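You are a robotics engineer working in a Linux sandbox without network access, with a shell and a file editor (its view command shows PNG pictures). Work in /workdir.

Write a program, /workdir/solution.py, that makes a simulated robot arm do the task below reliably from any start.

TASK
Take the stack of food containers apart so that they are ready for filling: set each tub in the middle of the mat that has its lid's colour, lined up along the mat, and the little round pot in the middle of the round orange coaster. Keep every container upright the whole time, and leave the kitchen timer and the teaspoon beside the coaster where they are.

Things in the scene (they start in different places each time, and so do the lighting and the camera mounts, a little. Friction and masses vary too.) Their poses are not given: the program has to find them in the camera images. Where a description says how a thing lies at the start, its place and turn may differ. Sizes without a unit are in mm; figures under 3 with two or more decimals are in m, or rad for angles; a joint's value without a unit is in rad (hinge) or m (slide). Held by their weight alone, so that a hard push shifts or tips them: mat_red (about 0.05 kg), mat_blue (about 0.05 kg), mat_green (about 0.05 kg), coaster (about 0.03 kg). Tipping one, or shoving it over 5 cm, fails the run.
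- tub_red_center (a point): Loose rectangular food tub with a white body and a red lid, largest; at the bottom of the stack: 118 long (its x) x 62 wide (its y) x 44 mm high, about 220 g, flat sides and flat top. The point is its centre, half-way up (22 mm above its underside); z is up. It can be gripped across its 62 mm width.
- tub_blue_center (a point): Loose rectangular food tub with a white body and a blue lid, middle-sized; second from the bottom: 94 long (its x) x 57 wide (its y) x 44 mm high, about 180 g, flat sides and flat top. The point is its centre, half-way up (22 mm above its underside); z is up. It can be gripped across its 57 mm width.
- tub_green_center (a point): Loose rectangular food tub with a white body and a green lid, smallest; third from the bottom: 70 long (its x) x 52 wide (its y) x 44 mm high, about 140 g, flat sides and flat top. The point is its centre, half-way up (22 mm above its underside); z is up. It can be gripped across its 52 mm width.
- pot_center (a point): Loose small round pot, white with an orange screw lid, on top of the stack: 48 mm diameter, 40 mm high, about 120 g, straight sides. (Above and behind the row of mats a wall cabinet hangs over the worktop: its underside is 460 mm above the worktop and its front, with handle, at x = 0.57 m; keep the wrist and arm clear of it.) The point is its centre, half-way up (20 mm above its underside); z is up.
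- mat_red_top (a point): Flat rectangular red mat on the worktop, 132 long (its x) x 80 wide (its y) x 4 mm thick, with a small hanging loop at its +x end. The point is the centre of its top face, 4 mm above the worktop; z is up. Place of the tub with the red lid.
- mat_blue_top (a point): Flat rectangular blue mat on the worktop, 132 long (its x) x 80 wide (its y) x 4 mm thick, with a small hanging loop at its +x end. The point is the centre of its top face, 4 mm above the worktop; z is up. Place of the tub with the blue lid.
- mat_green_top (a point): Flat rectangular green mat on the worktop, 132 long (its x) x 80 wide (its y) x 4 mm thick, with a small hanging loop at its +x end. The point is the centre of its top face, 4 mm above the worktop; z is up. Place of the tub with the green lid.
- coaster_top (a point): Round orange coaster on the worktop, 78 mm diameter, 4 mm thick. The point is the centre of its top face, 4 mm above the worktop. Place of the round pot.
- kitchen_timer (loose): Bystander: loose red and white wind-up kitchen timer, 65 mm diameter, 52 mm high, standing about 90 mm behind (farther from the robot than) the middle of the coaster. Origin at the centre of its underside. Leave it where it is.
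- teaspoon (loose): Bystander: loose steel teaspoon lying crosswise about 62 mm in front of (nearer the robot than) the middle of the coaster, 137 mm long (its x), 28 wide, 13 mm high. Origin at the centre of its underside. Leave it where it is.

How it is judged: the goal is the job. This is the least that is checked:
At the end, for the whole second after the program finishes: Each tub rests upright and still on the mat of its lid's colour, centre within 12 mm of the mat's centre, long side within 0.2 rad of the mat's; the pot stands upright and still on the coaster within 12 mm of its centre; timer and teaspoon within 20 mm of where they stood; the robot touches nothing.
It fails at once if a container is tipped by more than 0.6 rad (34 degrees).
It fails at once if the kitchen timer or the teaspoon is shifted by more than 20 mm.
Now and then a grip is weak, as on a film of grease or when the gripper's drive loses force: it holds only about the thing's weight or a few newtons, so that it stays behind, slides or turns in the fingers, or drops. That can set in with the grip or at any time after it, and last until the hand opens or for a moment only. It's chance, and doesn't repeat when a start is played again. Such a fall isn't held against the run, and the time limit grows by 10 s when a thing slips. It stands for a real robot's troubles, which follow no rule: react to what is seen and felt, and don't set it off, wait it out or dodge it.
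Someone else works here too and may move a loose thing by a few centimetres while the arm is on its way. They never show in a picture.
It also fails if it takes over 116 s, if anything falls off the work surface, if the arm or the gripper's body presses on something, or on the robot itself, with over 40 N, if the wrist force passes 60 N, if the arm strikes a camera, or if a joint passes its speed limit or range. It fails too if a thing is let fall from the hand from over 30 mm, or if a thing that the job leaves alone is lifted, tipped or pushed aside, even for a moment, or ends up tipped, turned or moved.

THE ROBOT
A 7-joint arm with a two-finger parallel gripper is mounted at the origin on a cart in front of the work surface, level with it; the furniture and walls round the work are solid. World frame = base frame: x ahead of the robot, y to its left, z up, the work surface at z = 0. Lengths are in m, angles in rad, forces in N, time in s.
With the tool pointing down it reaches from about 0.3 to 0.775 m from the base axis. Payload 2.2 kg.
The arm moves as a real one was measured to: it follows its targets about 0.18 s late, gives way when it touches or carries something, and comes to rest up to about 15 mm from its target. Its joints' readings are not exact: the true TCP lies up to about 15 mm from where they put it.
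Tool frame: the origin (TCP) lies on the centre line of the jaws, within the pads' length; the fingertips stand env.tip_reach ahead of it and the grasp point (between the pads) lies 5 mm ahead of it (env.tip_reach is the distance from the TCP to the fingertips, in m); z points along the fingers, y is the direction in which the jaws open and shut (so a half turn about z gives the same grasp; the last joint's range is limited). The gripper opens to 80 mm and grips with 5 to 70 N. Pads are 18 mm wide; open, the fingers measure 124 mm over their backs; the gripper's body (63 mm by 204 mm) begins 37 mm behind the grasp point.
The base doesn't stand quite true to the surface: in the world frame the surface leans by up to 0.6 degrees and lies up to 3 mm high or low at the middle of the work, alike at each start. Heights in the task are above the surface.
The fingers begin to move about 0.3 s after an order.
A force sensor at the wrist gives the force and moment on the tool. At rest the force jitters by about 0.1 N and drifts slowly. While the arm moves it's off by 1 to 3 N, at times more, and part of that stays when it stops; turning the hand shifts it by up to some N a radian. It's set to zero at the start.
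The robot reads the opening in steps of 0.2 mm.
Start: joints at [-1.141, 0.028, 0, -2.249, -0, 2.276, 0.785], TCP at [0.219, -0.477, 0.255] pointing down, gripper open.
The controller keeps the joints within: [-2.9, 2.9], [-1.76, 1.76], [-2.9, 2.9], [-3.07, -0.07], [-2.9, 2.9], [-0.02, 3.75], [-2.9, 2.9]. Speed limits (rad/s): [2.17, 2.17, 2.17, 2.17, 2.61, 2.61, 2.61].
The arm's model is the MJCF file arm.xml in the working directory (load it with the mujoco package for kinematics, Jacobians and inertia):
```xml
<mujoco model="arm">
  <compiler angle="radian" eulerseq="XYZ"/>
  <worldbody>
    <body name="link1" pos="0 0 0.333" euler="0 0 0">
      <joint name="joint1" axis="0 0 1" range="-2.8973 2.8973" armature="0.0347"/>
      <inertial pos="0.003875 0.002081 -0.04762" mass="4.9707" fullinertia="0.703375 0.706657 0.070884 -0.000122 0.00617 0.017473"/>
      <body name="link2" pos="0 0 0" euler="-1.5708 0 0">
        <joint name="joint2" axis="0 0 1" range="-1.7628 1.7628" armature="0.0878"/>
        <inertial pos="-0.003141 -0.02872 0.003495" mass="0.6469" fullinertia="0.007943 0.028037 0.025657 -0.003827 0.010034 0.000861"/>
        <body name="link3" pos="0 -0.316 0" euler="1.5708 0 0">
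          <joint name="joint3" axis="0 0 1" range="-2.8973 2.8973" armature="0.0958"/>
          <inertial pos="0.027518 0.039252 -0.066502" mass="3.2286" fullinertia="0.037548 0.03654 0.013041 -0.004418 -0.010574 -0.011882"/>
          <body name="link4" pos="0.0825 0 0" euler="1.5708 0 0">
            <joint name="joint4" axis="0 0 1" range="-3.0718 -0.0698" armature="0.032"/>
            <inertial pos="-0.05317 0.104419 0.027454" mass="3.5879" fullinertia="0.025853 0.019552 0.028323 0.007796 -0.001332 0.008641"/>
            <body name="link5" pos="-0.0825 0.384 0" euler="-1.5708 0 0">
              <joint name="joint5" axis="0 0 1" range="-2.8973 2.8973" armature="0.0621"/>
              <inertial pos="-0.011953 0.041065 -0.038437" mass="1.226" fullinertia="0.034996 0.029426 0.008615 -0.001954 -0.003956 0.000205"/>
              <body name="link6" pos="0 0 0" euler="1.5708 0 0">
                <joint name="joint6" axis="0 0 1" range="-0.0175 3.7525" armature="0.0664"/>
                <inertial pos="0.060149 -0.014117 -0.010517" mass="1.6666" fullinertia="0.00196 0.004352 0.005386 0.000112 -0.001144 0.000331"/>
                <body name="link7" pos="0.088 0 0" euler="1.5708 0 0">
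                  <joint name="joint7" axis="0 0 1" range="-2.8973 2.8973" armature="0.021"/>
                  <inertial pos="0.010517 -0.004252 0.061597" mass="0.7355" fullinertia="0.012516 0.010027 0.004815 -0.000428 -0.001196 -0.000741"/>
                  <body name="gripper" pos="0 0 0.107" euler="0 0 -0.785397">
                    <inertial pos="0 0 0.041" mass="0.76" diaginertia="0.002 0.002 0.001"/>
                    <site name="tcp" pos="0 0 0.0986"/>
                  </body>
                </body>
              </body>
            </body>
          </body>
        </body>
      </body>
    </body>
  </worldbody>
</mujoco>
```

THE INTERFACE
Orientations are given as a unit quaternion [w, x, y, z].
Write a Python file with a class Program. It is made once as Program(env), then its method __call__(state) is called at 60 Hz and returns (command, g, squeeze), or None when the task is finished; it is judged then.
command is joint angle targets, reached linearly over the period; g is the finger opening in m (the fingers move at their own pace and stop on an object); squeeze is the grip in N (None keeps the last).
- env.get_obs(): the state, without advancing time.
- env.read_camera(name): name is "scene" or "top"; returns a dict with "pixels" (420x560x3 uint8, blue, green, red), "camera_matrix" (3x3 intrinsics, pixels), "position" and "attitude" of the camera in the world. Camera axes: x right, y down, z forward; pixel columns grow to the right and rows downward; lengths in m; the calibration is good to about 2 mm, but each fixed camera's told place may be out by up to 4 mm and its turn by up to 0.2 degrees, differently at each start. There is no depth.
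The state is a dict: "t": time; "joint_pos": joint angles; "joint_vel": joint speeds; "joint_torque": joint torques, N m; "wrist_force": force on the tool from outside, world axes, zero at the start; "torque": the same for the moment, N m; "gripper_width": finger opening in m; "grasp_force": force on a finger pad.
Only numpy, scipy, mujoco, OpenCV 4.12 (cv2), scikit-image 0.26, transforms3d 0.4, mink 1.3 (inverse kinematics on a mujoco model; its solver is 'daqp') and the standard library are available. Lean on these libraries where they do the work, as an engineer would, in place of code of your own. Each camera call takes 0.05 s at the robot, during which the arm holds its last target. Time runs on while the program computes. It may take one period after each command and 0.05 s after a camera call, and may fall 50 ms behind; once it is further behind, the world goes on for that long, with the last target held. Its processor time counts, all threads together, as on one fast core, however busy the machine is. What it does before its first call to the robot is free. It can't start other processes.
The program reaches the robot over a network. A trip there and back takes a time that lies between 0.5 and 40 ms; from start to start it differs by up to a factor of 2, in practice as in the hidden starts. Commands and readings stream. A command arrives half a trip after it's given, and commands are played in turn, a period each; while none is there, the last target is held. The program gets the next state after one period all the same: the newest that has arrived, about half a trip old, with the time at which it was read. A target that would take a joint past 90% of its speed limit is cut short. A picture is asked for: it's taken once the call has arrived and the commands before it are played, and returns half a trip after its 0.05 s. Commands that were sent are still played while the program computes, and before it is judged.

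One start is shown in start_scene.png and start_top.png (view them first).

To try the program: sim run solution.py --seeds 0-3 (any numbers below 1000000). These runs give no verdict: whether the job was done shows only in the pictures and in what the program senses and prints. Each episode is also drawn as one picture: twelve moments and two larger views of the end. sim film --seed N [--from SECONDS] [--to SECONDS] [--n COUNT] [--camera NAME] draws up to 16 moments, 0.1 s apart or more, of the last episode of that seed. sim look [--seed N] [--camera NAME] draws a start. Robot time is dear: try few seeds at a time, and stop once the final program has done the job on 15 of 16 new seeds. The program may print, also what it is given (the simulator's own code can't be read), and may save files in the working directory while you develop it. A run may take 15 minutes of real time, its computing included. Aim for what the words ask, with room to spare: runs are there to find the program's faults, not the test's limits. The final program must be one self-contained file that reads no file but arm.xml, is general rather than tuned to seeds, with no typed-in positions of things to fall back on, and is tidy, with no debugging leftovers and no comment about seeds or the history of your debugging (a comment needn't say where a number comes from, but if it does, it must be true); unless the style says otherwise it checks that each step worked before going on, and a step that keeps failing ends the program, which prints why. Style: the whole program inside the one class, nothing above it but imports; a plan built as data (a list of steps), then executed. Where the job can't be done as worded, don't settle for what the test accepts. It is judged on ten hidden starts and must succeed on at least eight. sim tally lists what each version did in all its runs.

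View /workdir/start_scene.png

View /workdir/start_top.png

```bash
cd /workdir; ls -la; sim --help; sim run --help; sim look --help; sim film --help; nproc
```

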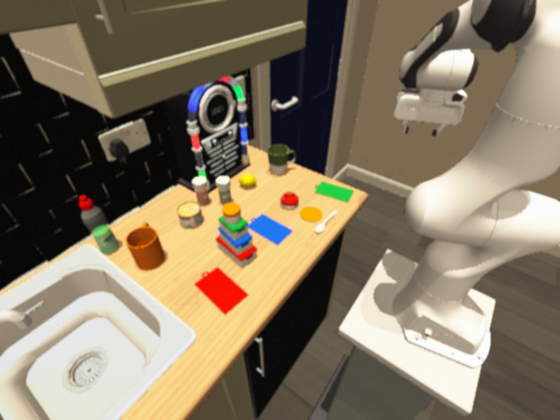

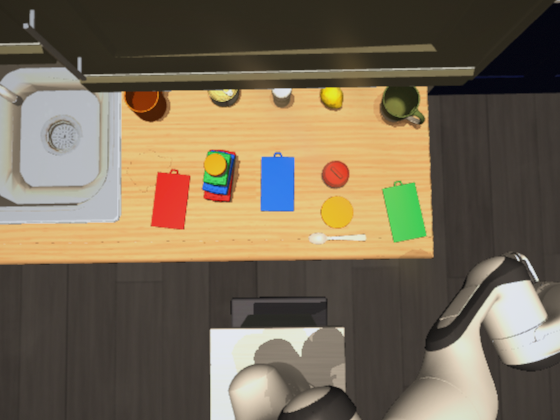

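```text
total 568
drwxr-xr-x  3 agent agent   4096 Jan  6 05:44 .
drwxr-xr-x 23 root  root    4096 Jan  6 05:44 ..
-rw-r--r--  1 agent agent   2543 Jan  1  1970 arm.xml
drwxr-xr-x  2 agent agent   4096 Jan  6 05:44 pics
-rw-r--r--  1 agent agent 334883 Jan  1  1970 start_scene.png
-rw-r--r--  1 agent agent 229059 Jan  1  1970 start_top.png
usage: sim [-h] {run,look,film,tally} ...

positional arguments:
  {run,look,film,tally}

options:
  -h, --help            show this help message and exit
usage: sim run [-h] [--seeds SEEDS] [--film] program

positional arguments:
  program

options:
  -h, --help     show this help message and exit
  --seeds SEEDS
  --film
usage: sim look [-h] [--seed SEED] [--camera CAMERA]

options:
  -h, --help       show this help message and exit
  --seed SEED
  --camera CAMERA
usage: sim film [-h] [--seed SEED] [--from START] [--to STOP] [--n N]
                [--camera CAMERA]

options:
  -h, --help       show this help message and exit
  --seed SEED
  --from START
  --to STOP
  --n N
  --camera CAMERA
4
```

```bash
cd /workdir; mkdir -p data; cat > grab.py <<'E'
import numpy as np, pickle, time, os, glob
class Program:
    def __init__(self, env):
        self.env=env
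        d={n:env.read_camera(n) for n in ("scene","top")}
        d['obs']=env.get_obs()
        k=len(glob.glob('data/s*.pkl'))
        pickle.dump(d,open('data/s%d_%d.pkl'%(k,os.getpid()),'wb'))
        print(k,env.tip_reach,[a for a in dir(env) if a[0]!='_'])
        for n in ("scene","top"): print({k:np.round(v,4).tolist() for k,v in d[n].items() if k!='pixels'})
        print(d['obs'])
    def __call__(self,s): return None
E
sim run grab.py --seeds 0-7; ls data pics
```

```text
seed 0: ran (1.4 s)
  peaks (forces smoothed over 0.04 s; joint_speed as a share of its limit): {'wrist_N': 0.07, 'joint_speed': 0.0}
  printed:
    2 0.0136 ['Unreachable', 'get_obs', 'read_camera', 'tip_reach']
    {'camera_matrix': [[301.1099, 0.0, 282.4903], [0.0, 301.1099, 209.008], [0.0, 0.0, 1.0]], 'position': [0.0748, 0.5282, 0.6925], 'attitude': [0.1173, -0.2519, 0.8787, -0.3881]}
    {'camera_matrix': [[596.1454, 0.0, 271.9813], [0.0, 596.1454, 207.0624], [0.0, 0.0, 1.0]], 'position': [0.3348, 0.0268, 1.423], 'attitude': [-0.0297, 0.7079, -0.7048, 0.0339]}
    {'t': 0.1, 'joint_pos': array([-1.14109701e+00,  2.73193117e-02,  9.39319020e-05, -2.25075116e+00,
           -6.95266089e-06,  2.27632343e+00,  7.85386294e-01]), 'joint_vel': array([ 0.0008485 , -0.00111716,  0.0005626 , -0.00485867,  0.00159284,
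           -0.0009096 , -0.00090737]), 'joint_torque': array([ 2.56436289e-01, -2.92531088e+01,  2.68279416e-01,  2.10182983e+01,
            4.58800396e-01,  2.33343683e+00,  8.72801789e-04]), 'wrist_force': array([ 0.01460573, -0.11322073,  0.0315197 ]), 'torque': array([-0.01047806,  0.004702  , -0.00232209]), 'grasp_force': 0.0, 'gripper_width': 0.08055}
seed 1: ran (1.4 s)
  peaks (forces smoothed over 0.04 s; joint_speed as a share of its limit): {'wrist_N': 0.07, 'joint_speed': 0.0}
  printed:
    0 0.0136 ['Unreachable', 'get_obs', 'read_camera', 'tip_reach']
    {'camera_matrix': [[301.1099, 0.0, 282.4903], [0.0, 301.1099, 209.008], [0.0, 0.0, 1.0]], 'position': [0.0901, 0.546, 0.6968], 'attitude': [0.1213, -0.2808, 0.8708, -0.3849]}
    {'camera_matrix': [[596.1454, 0.0, 271.9813], [0.0, 596.1454, 207.0624], [0.0, 0.0, 1.0]], 'position': [0.337, 0.0154, 1.4202], 'attitude': [0.0191, -0.7, 0.7134, -0.0271]}
    {'t': 0.1, 'joint_pos': array([-1.14110025e+00,  2.73321291e-02,  1.08657545e-04, -2.25075106e+00,
           -4.48695860e-06,  2.27632917e+00,  7.85401652e-01]), 'joint_vel': array([ 0.00046557, -0.00214425, -0.00075437, -0.00093496,  0.00070654,
            0.00339342, -0.00044903]), 'joint_torque': array([ 2.70123517e-01, -2.92776192e+01,  2.87729644e-01,  2.10535168e+01,
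            4.83390268e-01,  2.34686762e+00,  1.66638101e-02]), 'wrist_force': array([ 0.15755114, -0.04731042,  0.0271206 ]), 'torque': array([0.0041816 , 0.00268032, 0.00335316]), 'grasp_force': 0.0, 'gripper_width': 0.08055}
seed 2: ran (1.4 s)
  peaks (forces smoothed over 0.04 s; joint_speed as a share of its limit): {'wrist_N': 0.07, 'joint_speed': 0.0}
  printed:
    3 0.0136 ['Unreachable', 'get_obs', 'read_camera', 'tip_reach']
    {'camera_matrix': [[301.1099, 0.0, 282.4903], [0.0, 301.1099, 209.008], [0.0, 0.0, 1.0]], 'position': [0.0708, 0.5264, 0.7031], 'attitude': [0.1154, -0.275, 0.8732, -0.3854]}
    {'camera_matrix': [[596.1454, 0.0, 271.9813], [0.0, 596.1454, 207.0624], [0.0, 0.0, 1.0]], 'position': [0.3217, 0.0089, 1.4469], 'attitude': [0.0302, -0.6961, 0.7167, -0.0306]}
    {'t': 0.1, 'joint_pos': array([-1.14110410e+00,  2.73334460e-02,  8.96081664e-05, -2.25074370e+00,
            2.84536476e-06,  2.27630954e+00,  7.85394661e-01]), 'joint_vel': array([-0.00152827, -0.00015728, -0.00310563,  0.00152087,  0.00017486,
           -0.00252601,  0.00168116]), 'joint_torque': array([ 3.29150897e-01, -2.92579213e+01,  2.64060842e-01,  2.10373517e+01,
            4.73166654e-01,  2.29935335e+00, -1.02257293e-02]), 'wrist_force': array([ 0.0623833 , -0.08007709, -0.14647028]), 'torque': array([-0.00223622,  0.00310954,  0.00064495]), 'grasp_force': 0.0, 'gripper_width': 0.08055}
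seed 3: ran (1.4 s)
  peaks (forces smoothed over 0.04 s; joint_speed as a share of its limit): {'wrist_N': 0.07, 'joint_speed': 0.0}
  printed:
    1 0.0136 ['Unreachable', 'get_obs', 'read_camera', 'tip_reach']
    {'camera_matrix': [[301.1099, 0.0, 282.4903], [0.0, 301.1099, 209.008], [0.0, 0.0, 1.0]], 'position': [0.0798, 0.5376, 0.7071], 'attitude': [0.1123, -0.2865, 0.8698, -0.3856]}
    {'camera_matrix': [[596.1454, 0.0, 271.9813], [0.0, 596.1454, 207.0624], [0.0, 0.0, 1.0]], 'position': [0.3372, 0.0084, 1.4422], 'attitude': [0.0258, -0.7022, 0.7111, -0.0258]}
    {'t': 0.1, 'joint_pos': array([-1.14109128e+00,  2.73263399e-02,  1.04741842e-04, -2.25074498e+00,
            9.58956653e-06,  2.27631298e+00,  7.85390683e-01]), 'joint_vel': array([ 1.55646644e-05,  1.21798491e-03,  1.94741555e-03, -1.42727715e-03,
           -2.20123097e-03,  1.36902230e-03, -2.57516417e-03]), 'joint_torque': array([  0.25840943, -29.2797175 ,   0.31316078,  21.05002435,
             0.42673871,   2.33149956,   0.05122308]), 'wrist_force': array([-0.05920442, -0.04207573, -0.05071605]), 'torque': array([-0.00950142, -0.00518396,  0.00432285]), 'grasp_force': 0.0, 'gripper_width': 0.08055}
seed 4: ran (1.4 s)
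  peaks (forces smoothed over 0.04 s; joint_speed as a share of its limit): {'wrist_N': 0.07, 'joint_speed': 0.0}
  printed:
    5 0.0136 ['Unreachable', 'get_obs', 'read_camera', 'tip_reach']
    {'camera_matrix': [[301.1099, 0.0, 282.4903], [0.0, 301.1099, 209.008], [0.0, 0.0, 1.0]], 'position': [0.0865, 0.5491, 0.7167], 'attitude': [0.1122, -0.2742, 0.8746, -0.3838]}
    {'camera_matrix': [[596.1454, 0.0, 271.9813], [0.0, 596.1454, 207.0624], [0.0, 0.0, 1.0]], 'position': [0.3388, 0.0139, 1.4176], 'attitude': [0.0285, -0.6953, 0.7172, -0.0367]}
    {'t': 0.1, 'joint_pos': array([-1.14110002e+00,  2.73253868e-02,  1.02169600e-04, -2.25073560e+00,
           -5.14429291e-06,  2.27633179e+00,  7.85415614e-01]), 'joint_vel': array([ 1.82136283e-05, -2.68804486e-03,  2.83286020e-04,  4.02444419e-05,
            1.79011369e-03, -1.05684116e-03, -4.59936398e-04]), 'joint_torque': array([  0.25866385, -29.25657876,   0.28746917,  21.02034076,
             0.45737174,   2.2992395 ,   0.03755479]), 'wrist_force': array([-0.04609829, -0.05505181, -0.01573906]), 'torque': array([ 0.00053349, -0.00524182, -0.00832101]), 'grasp_force': 0.0, 'gripper_width': 0.08055}
seed 5: ran (1.4 s)
  peaks (forces smoothed over 0.04 s; joint_speed as a share of its limit): {'wrist_N': 0.07, 'joint_speed': 0.0}
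  printed:
    4 0.0136 ['Unreachable', 'get_obs', 'read_camera', 'tip_reach']
    {'camera_matrix': [[301.1099, 0.0, 282.4903], [0.0, 301.1099, 209.008], [0.0, 0.0, 1.0]], 'position': [0.0807, 0.5546, 0.6944], 'attitude': [0.1287, -0.2763, 0.8643, -0.4001]}
    {'camera_matrix': [[596.1454, 0.0, 271.9813], [0.0, 596.1454, 207.0624], [0.0, 0.0, 1.0]], 'position': [0.3128, 0.0145, 1.4472], 'attitude': [0.032, -0.6998, 0.7126, -0.037]}
    {'t': 0.1, 'joint_pos': array([-1.14110222e+00,  2.73245679e-02,  1.01493981e-04, -2.25073792e+00,
            2.28776900e-06,  2.27631448e+00,  7.85391622e-01]), 'joint_vel': array([-0.00149994,  0.00020443,  0.0006984 , -0.00144759,  0.00167506,
            0.00116516,  0.00211174]), 'joint_torque': array([ 2.46412011e-01, -2.92640453e+01,  2.54828379e-01,  2.10779439e+01,
            4.85842866e-01,  2.32582941e+00,  1.64385424e-02]), 'wrist_force': array([ 0.0686505 ,  0.00311953, -0.07451132]), 'torque': array([ 0.00389176, -0.00374031,  0.00188332]), 'grasp_force': 0.0, 'gripper_width': 0.08055}
seed 6: ran (1.4 s)
  peaks (forces smoothed over 0.04 s; joint_speed as a share of its limit): {'wrist_N': 0.07, 'joint_speed': 0.0}
  printed:
    6 0.0136 ['Unreachable', 'get_obs', 'read_camera', 'tip_reach']
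    {'camera_matrix': [[301.1099, 0.0, 282.4903], [0.0, 301.1099, 209.008], [0.0, 0.0, 1.0]], 'position': [0.0922, 0.5545, 0.7178], 'attitude': [0.1198, -0.2596, 0.876, -0.3884]}
    {'camera_matrix': [[596.1454, 0.0, 271.9813], [0.0, 596.1454, 207.0624], [0.0, 0.0, 1.0]], 'position': [0.3214, -0.0047, 1.4467], 'attitude': [-0.0296, 0.7146, -0.6983, 0.0292]}
    {'t': 0.1, 'joint_pos': array([-1.14108982e+00,  2.73076899e-02,  8.99623946e-05, -2.25075674e+00,
            2.53896989e-06,  2.27632775e+00,  7.85403985e-01]), 'joint_vel': array([-0.00152115,  0.00058504,  0.00111157, -0.00139298,  0.00121675,
           -0.00341342,  0.00142853]), 'joint_torque': array([  0.20625521, -29.25440487,   0.24124147,  21.04528331,
             0.45163366,   2.37693832,   0.04140502]), 'wrist_force': array([-0.02287535, -0.12623749,  0.05148357]), 'torque': array([-0.00514443,  0.00369801,  0.00312591]), 'grasp_force': 0.0, 'gripper_width': 0.08055}
seed 7: ran (1.4 s)
  peaks (forces smoothed over 0.04 s; joint_speed as a share of its limit): {'wrist_N': 0.07, 'joint_speed': 0.0}
  printed:
    7 0.0136 ['Unreachable', 'get_obs', 'read_camera', 'tip_reach']
    {'camera_matrix': [[301.1099, 0.0, 282.4903], [0.0, 301.1099, 209.008], [0.0, 0.0, 1.0]], 'position': [0.0614, 0.5332, 0.6907], 'attitude': [0.1301, -0.2762, 0.8626, -0.4034]}
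    {'camera_matrix': [[596.1454, 0.0, 271.9813], [0.0, 596.1454, 207.0624], [0.0, 0.0, 1.0]], 'position': [0.3388, 0.0254, 1.4163], 'attitude': [0.014, -0.7011, 0.712, -0.0358]}
    {'t': 0.1, 'joint_pos': array([-1.14111505e+00,  2.73181191e-02,  1.01561953e-04, -2.25074488e+00,
           -1.31197093e-05,  2.27632331e+00,  7.85400073e-01]), 'joint_vel': array([ 1.48731765e-03,  2.71417580e-03,  2.30559702e-05, -4.71383332e-04,
            4.17725477e-04, -2.35846848e-03,  9.07597819e-04]), 'joint_torque': array([  0.27410318, -29.29038172,   0.31766408,  21.04974585,
             0.48662865,   2.33737696,   0.03779842]), 'wrist_force': array([ 0.1160368 , -0.06728813, -0.08205576]), 'torque': array([ 0.00092381, -0.00605168, -0.00210672]), 'grasp_force': 0.0, 'gripper_width': 0.08055}
8 run
data:
s0_920.pkl
s1_917.pkl
s2_916.pkl
s3_918.pkl
s4_957.pkl
s5_954.pkl
s6_960.pkl
s7_963.pkl

pics:
```

```bash
cd /workdir; cat > view.py <<'E'
import pickle,glob,cv2,numpy as np
fs=sorted(glob.glob('data/s*.pkl'))
T=[];S=[]
for f in fs:
    d=pickle.load(open(f,'rb'))
    T.append(cv2.resize(d['top']['pixels'][70:280,110:460],None,fx=2.2,fy=2.2,interpolation=cv2.INTER_CUBIC))
    S.append(cv2.resize(d['scene']['pixels'][140:350,150:400],None,fx=3,fy=3,interpolation=cv2.INTER_CUBIC))
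cv2.imwrite('pics/T.png',np.vstack([np.hstack(T[i:i+2]) for i in range(0,8,2)]))
cv2.imwrite('pics/S.png',np.vstack([np.hstack(S[i:i+2]) for i in range(0,8,2)]))
d=pickle.load(open(fs[0],'rb'))
E
python view.py
```

View /workdir/pics/T.png

View /workdir/pics/S.png

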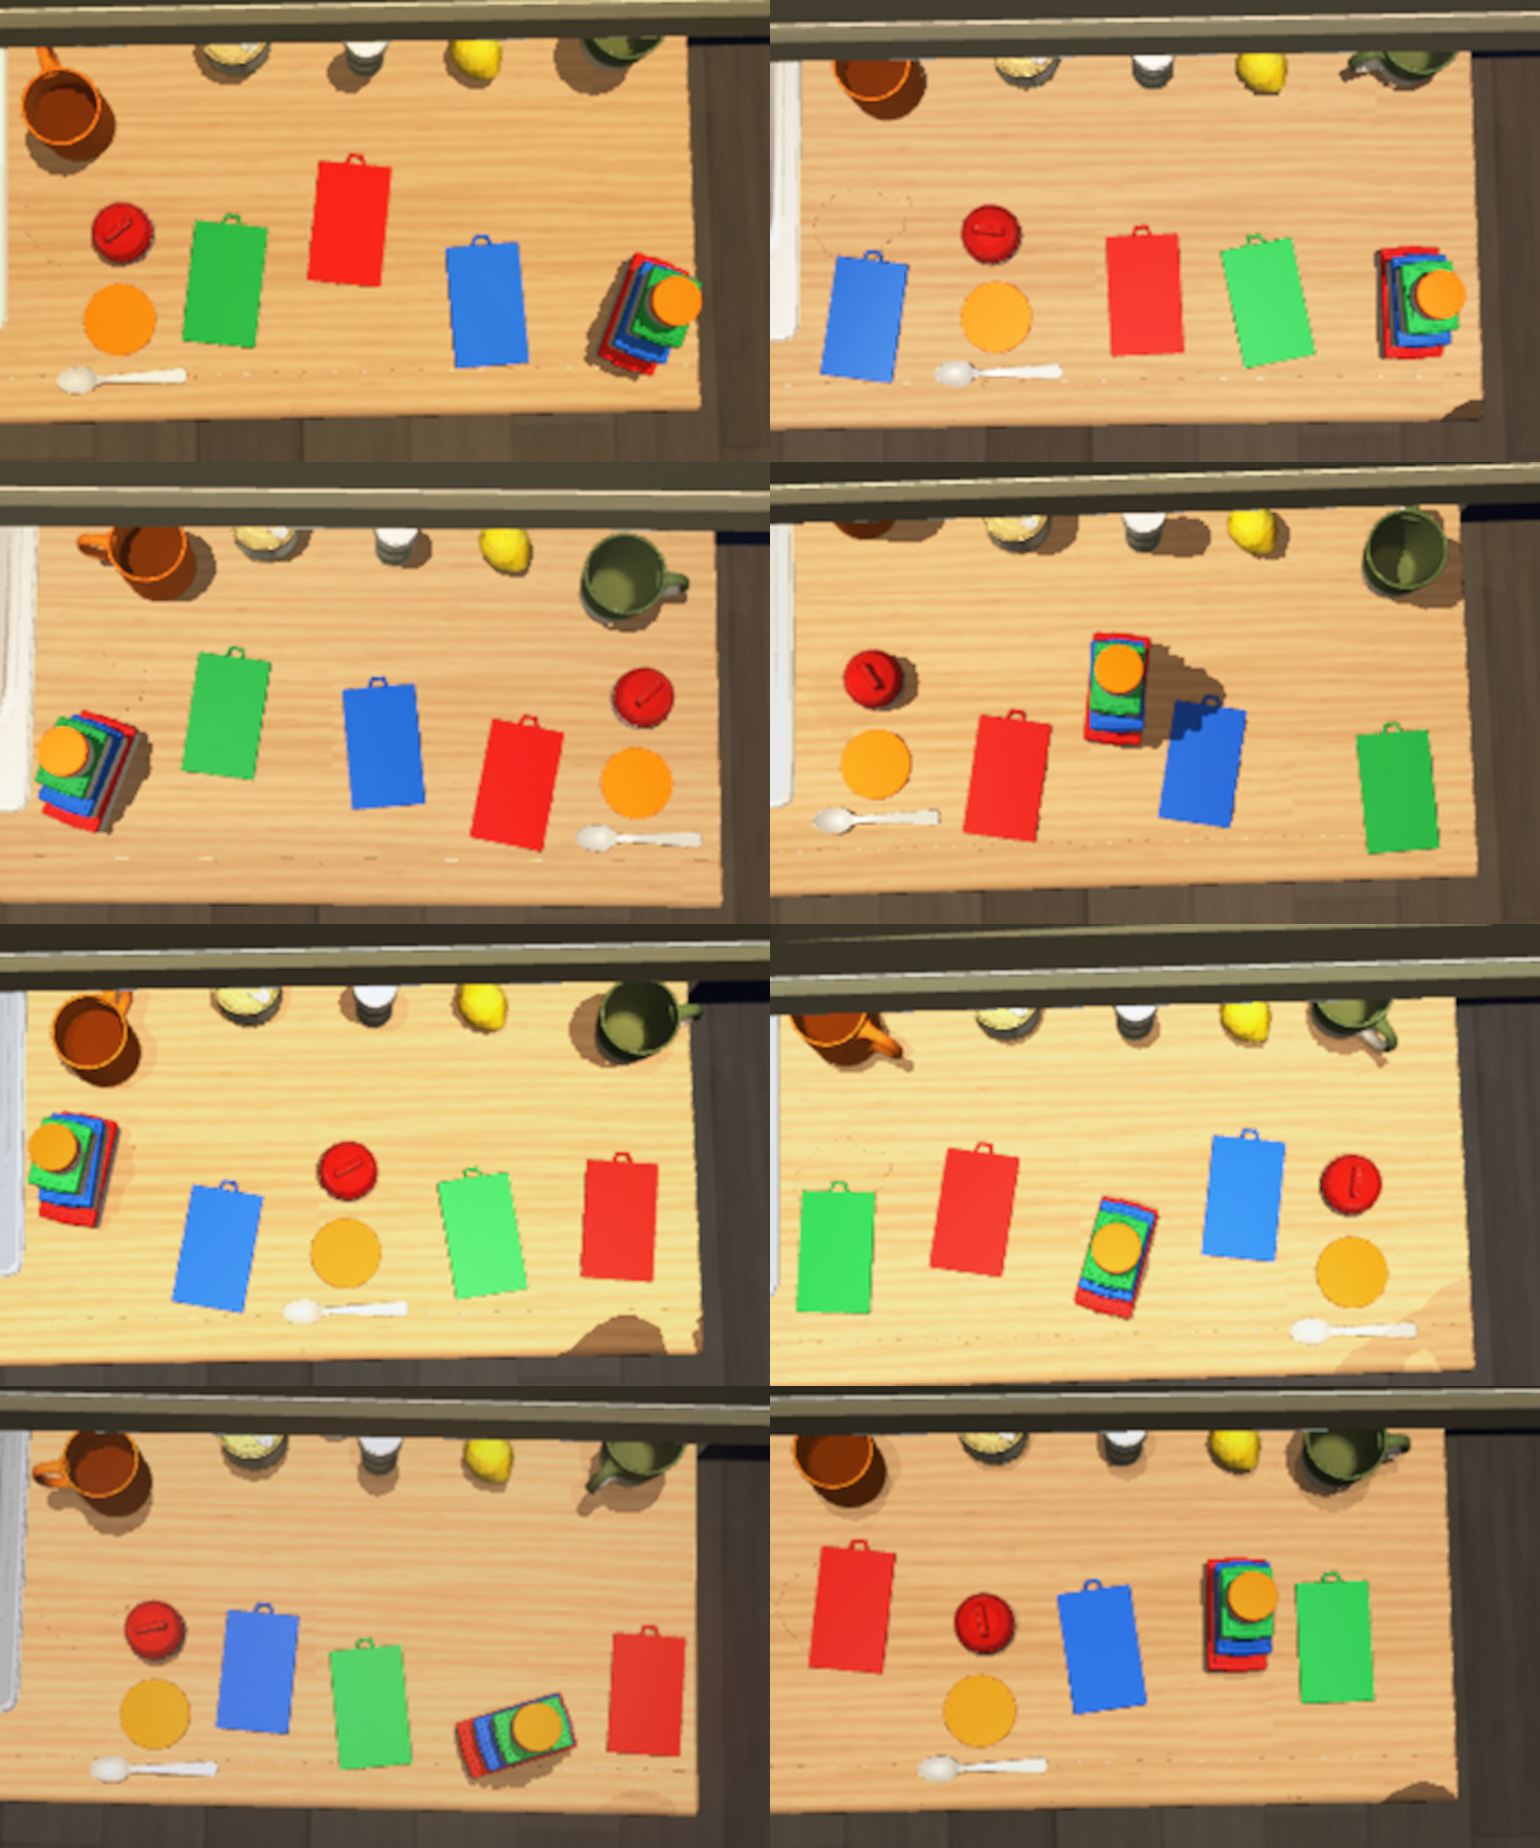

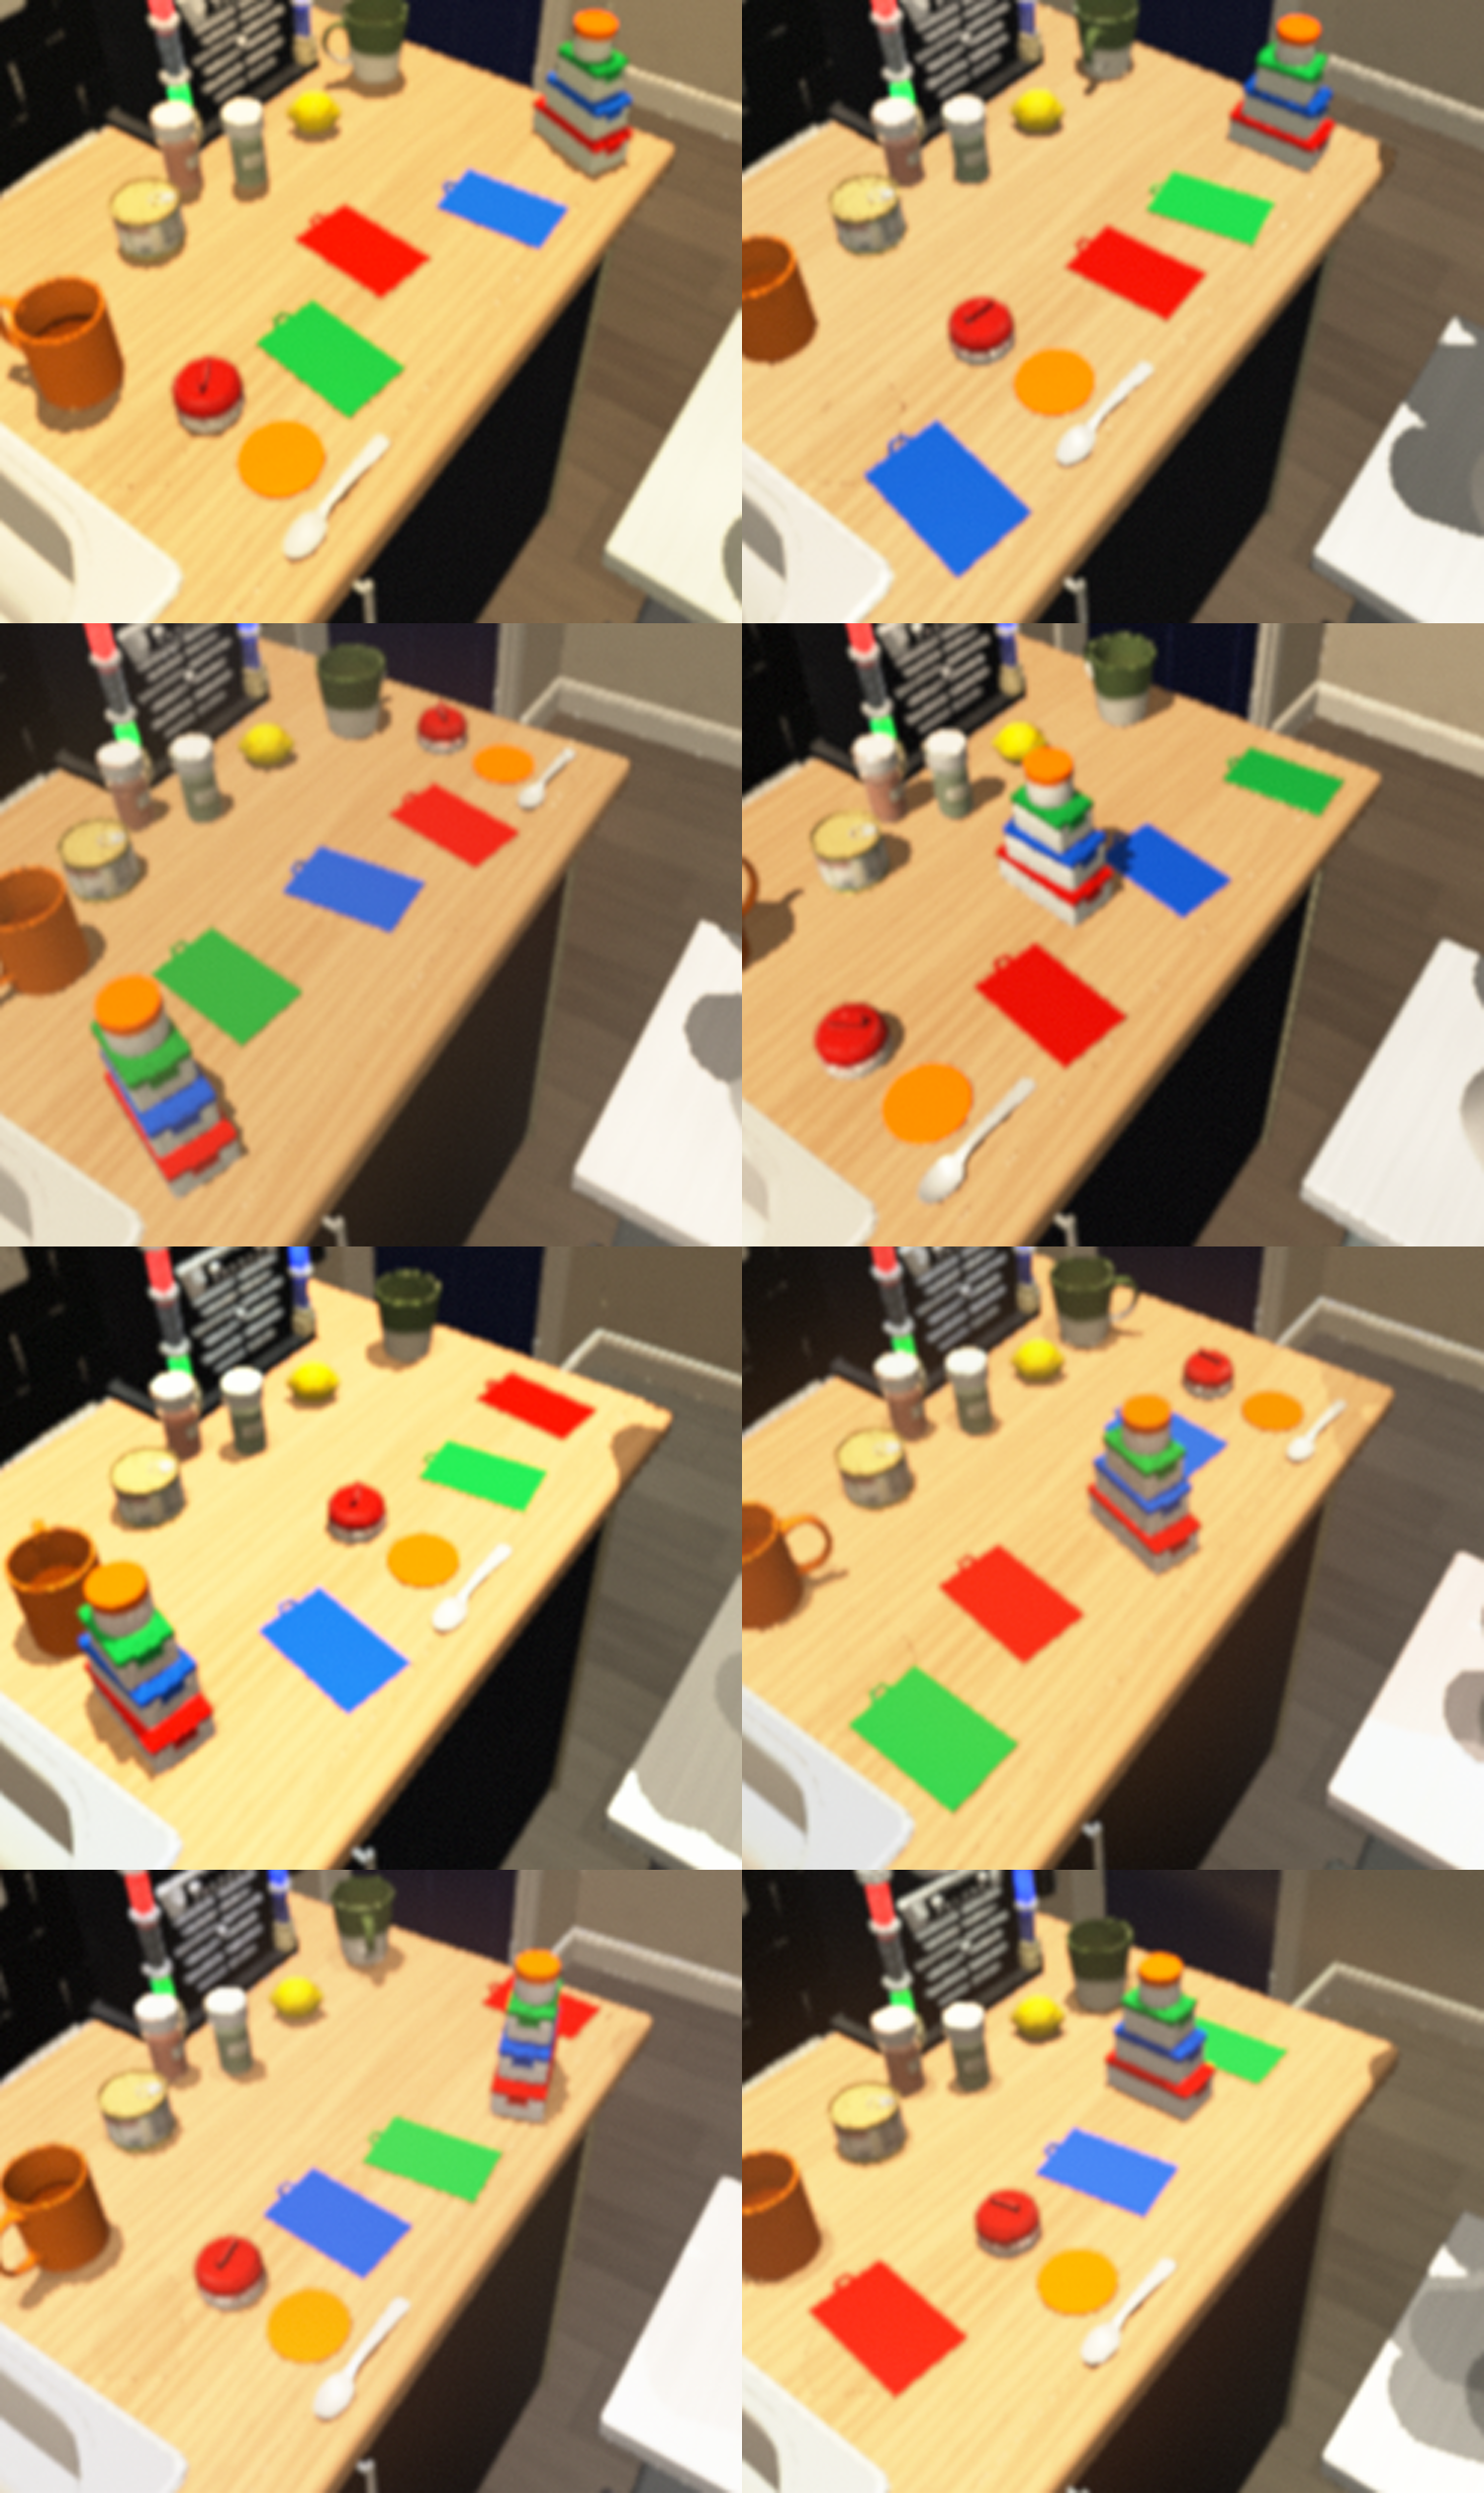

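```bash
cd /workdir; sim look --seed 10 --camera top; ls pics; time (for s in $(seq 11 45); do sim look --seed $s --camera top >/dev/null; done); ls pics | head -50
```

```text
picture: /workdir/pics/look_1.png
S.png
T.png
look_1.png
S.png
T.png
look_1.png
look_10.png
look_11.png
look_12.png
look_13.png
look_14.png
look_15.png
look_16.png
look_17.png
look_18.png
look_19.png
look_2.png
look_20.png
look_21.png
look_22.png
look_23.png
look_24.png
look_25.png
look_26.png
look_27.png
look_28.png
look_29.png
look_3.png
look_30.png
look_31.png
look_32.png
look_33.png
look_34.png
look_35.png
look_36.png
look_4.png
look_5.png
look_6.png
look_7.png
look_8.png
look_9.png

real	1m31.027s
user	0m0.998s
sys	0m0.245s
```

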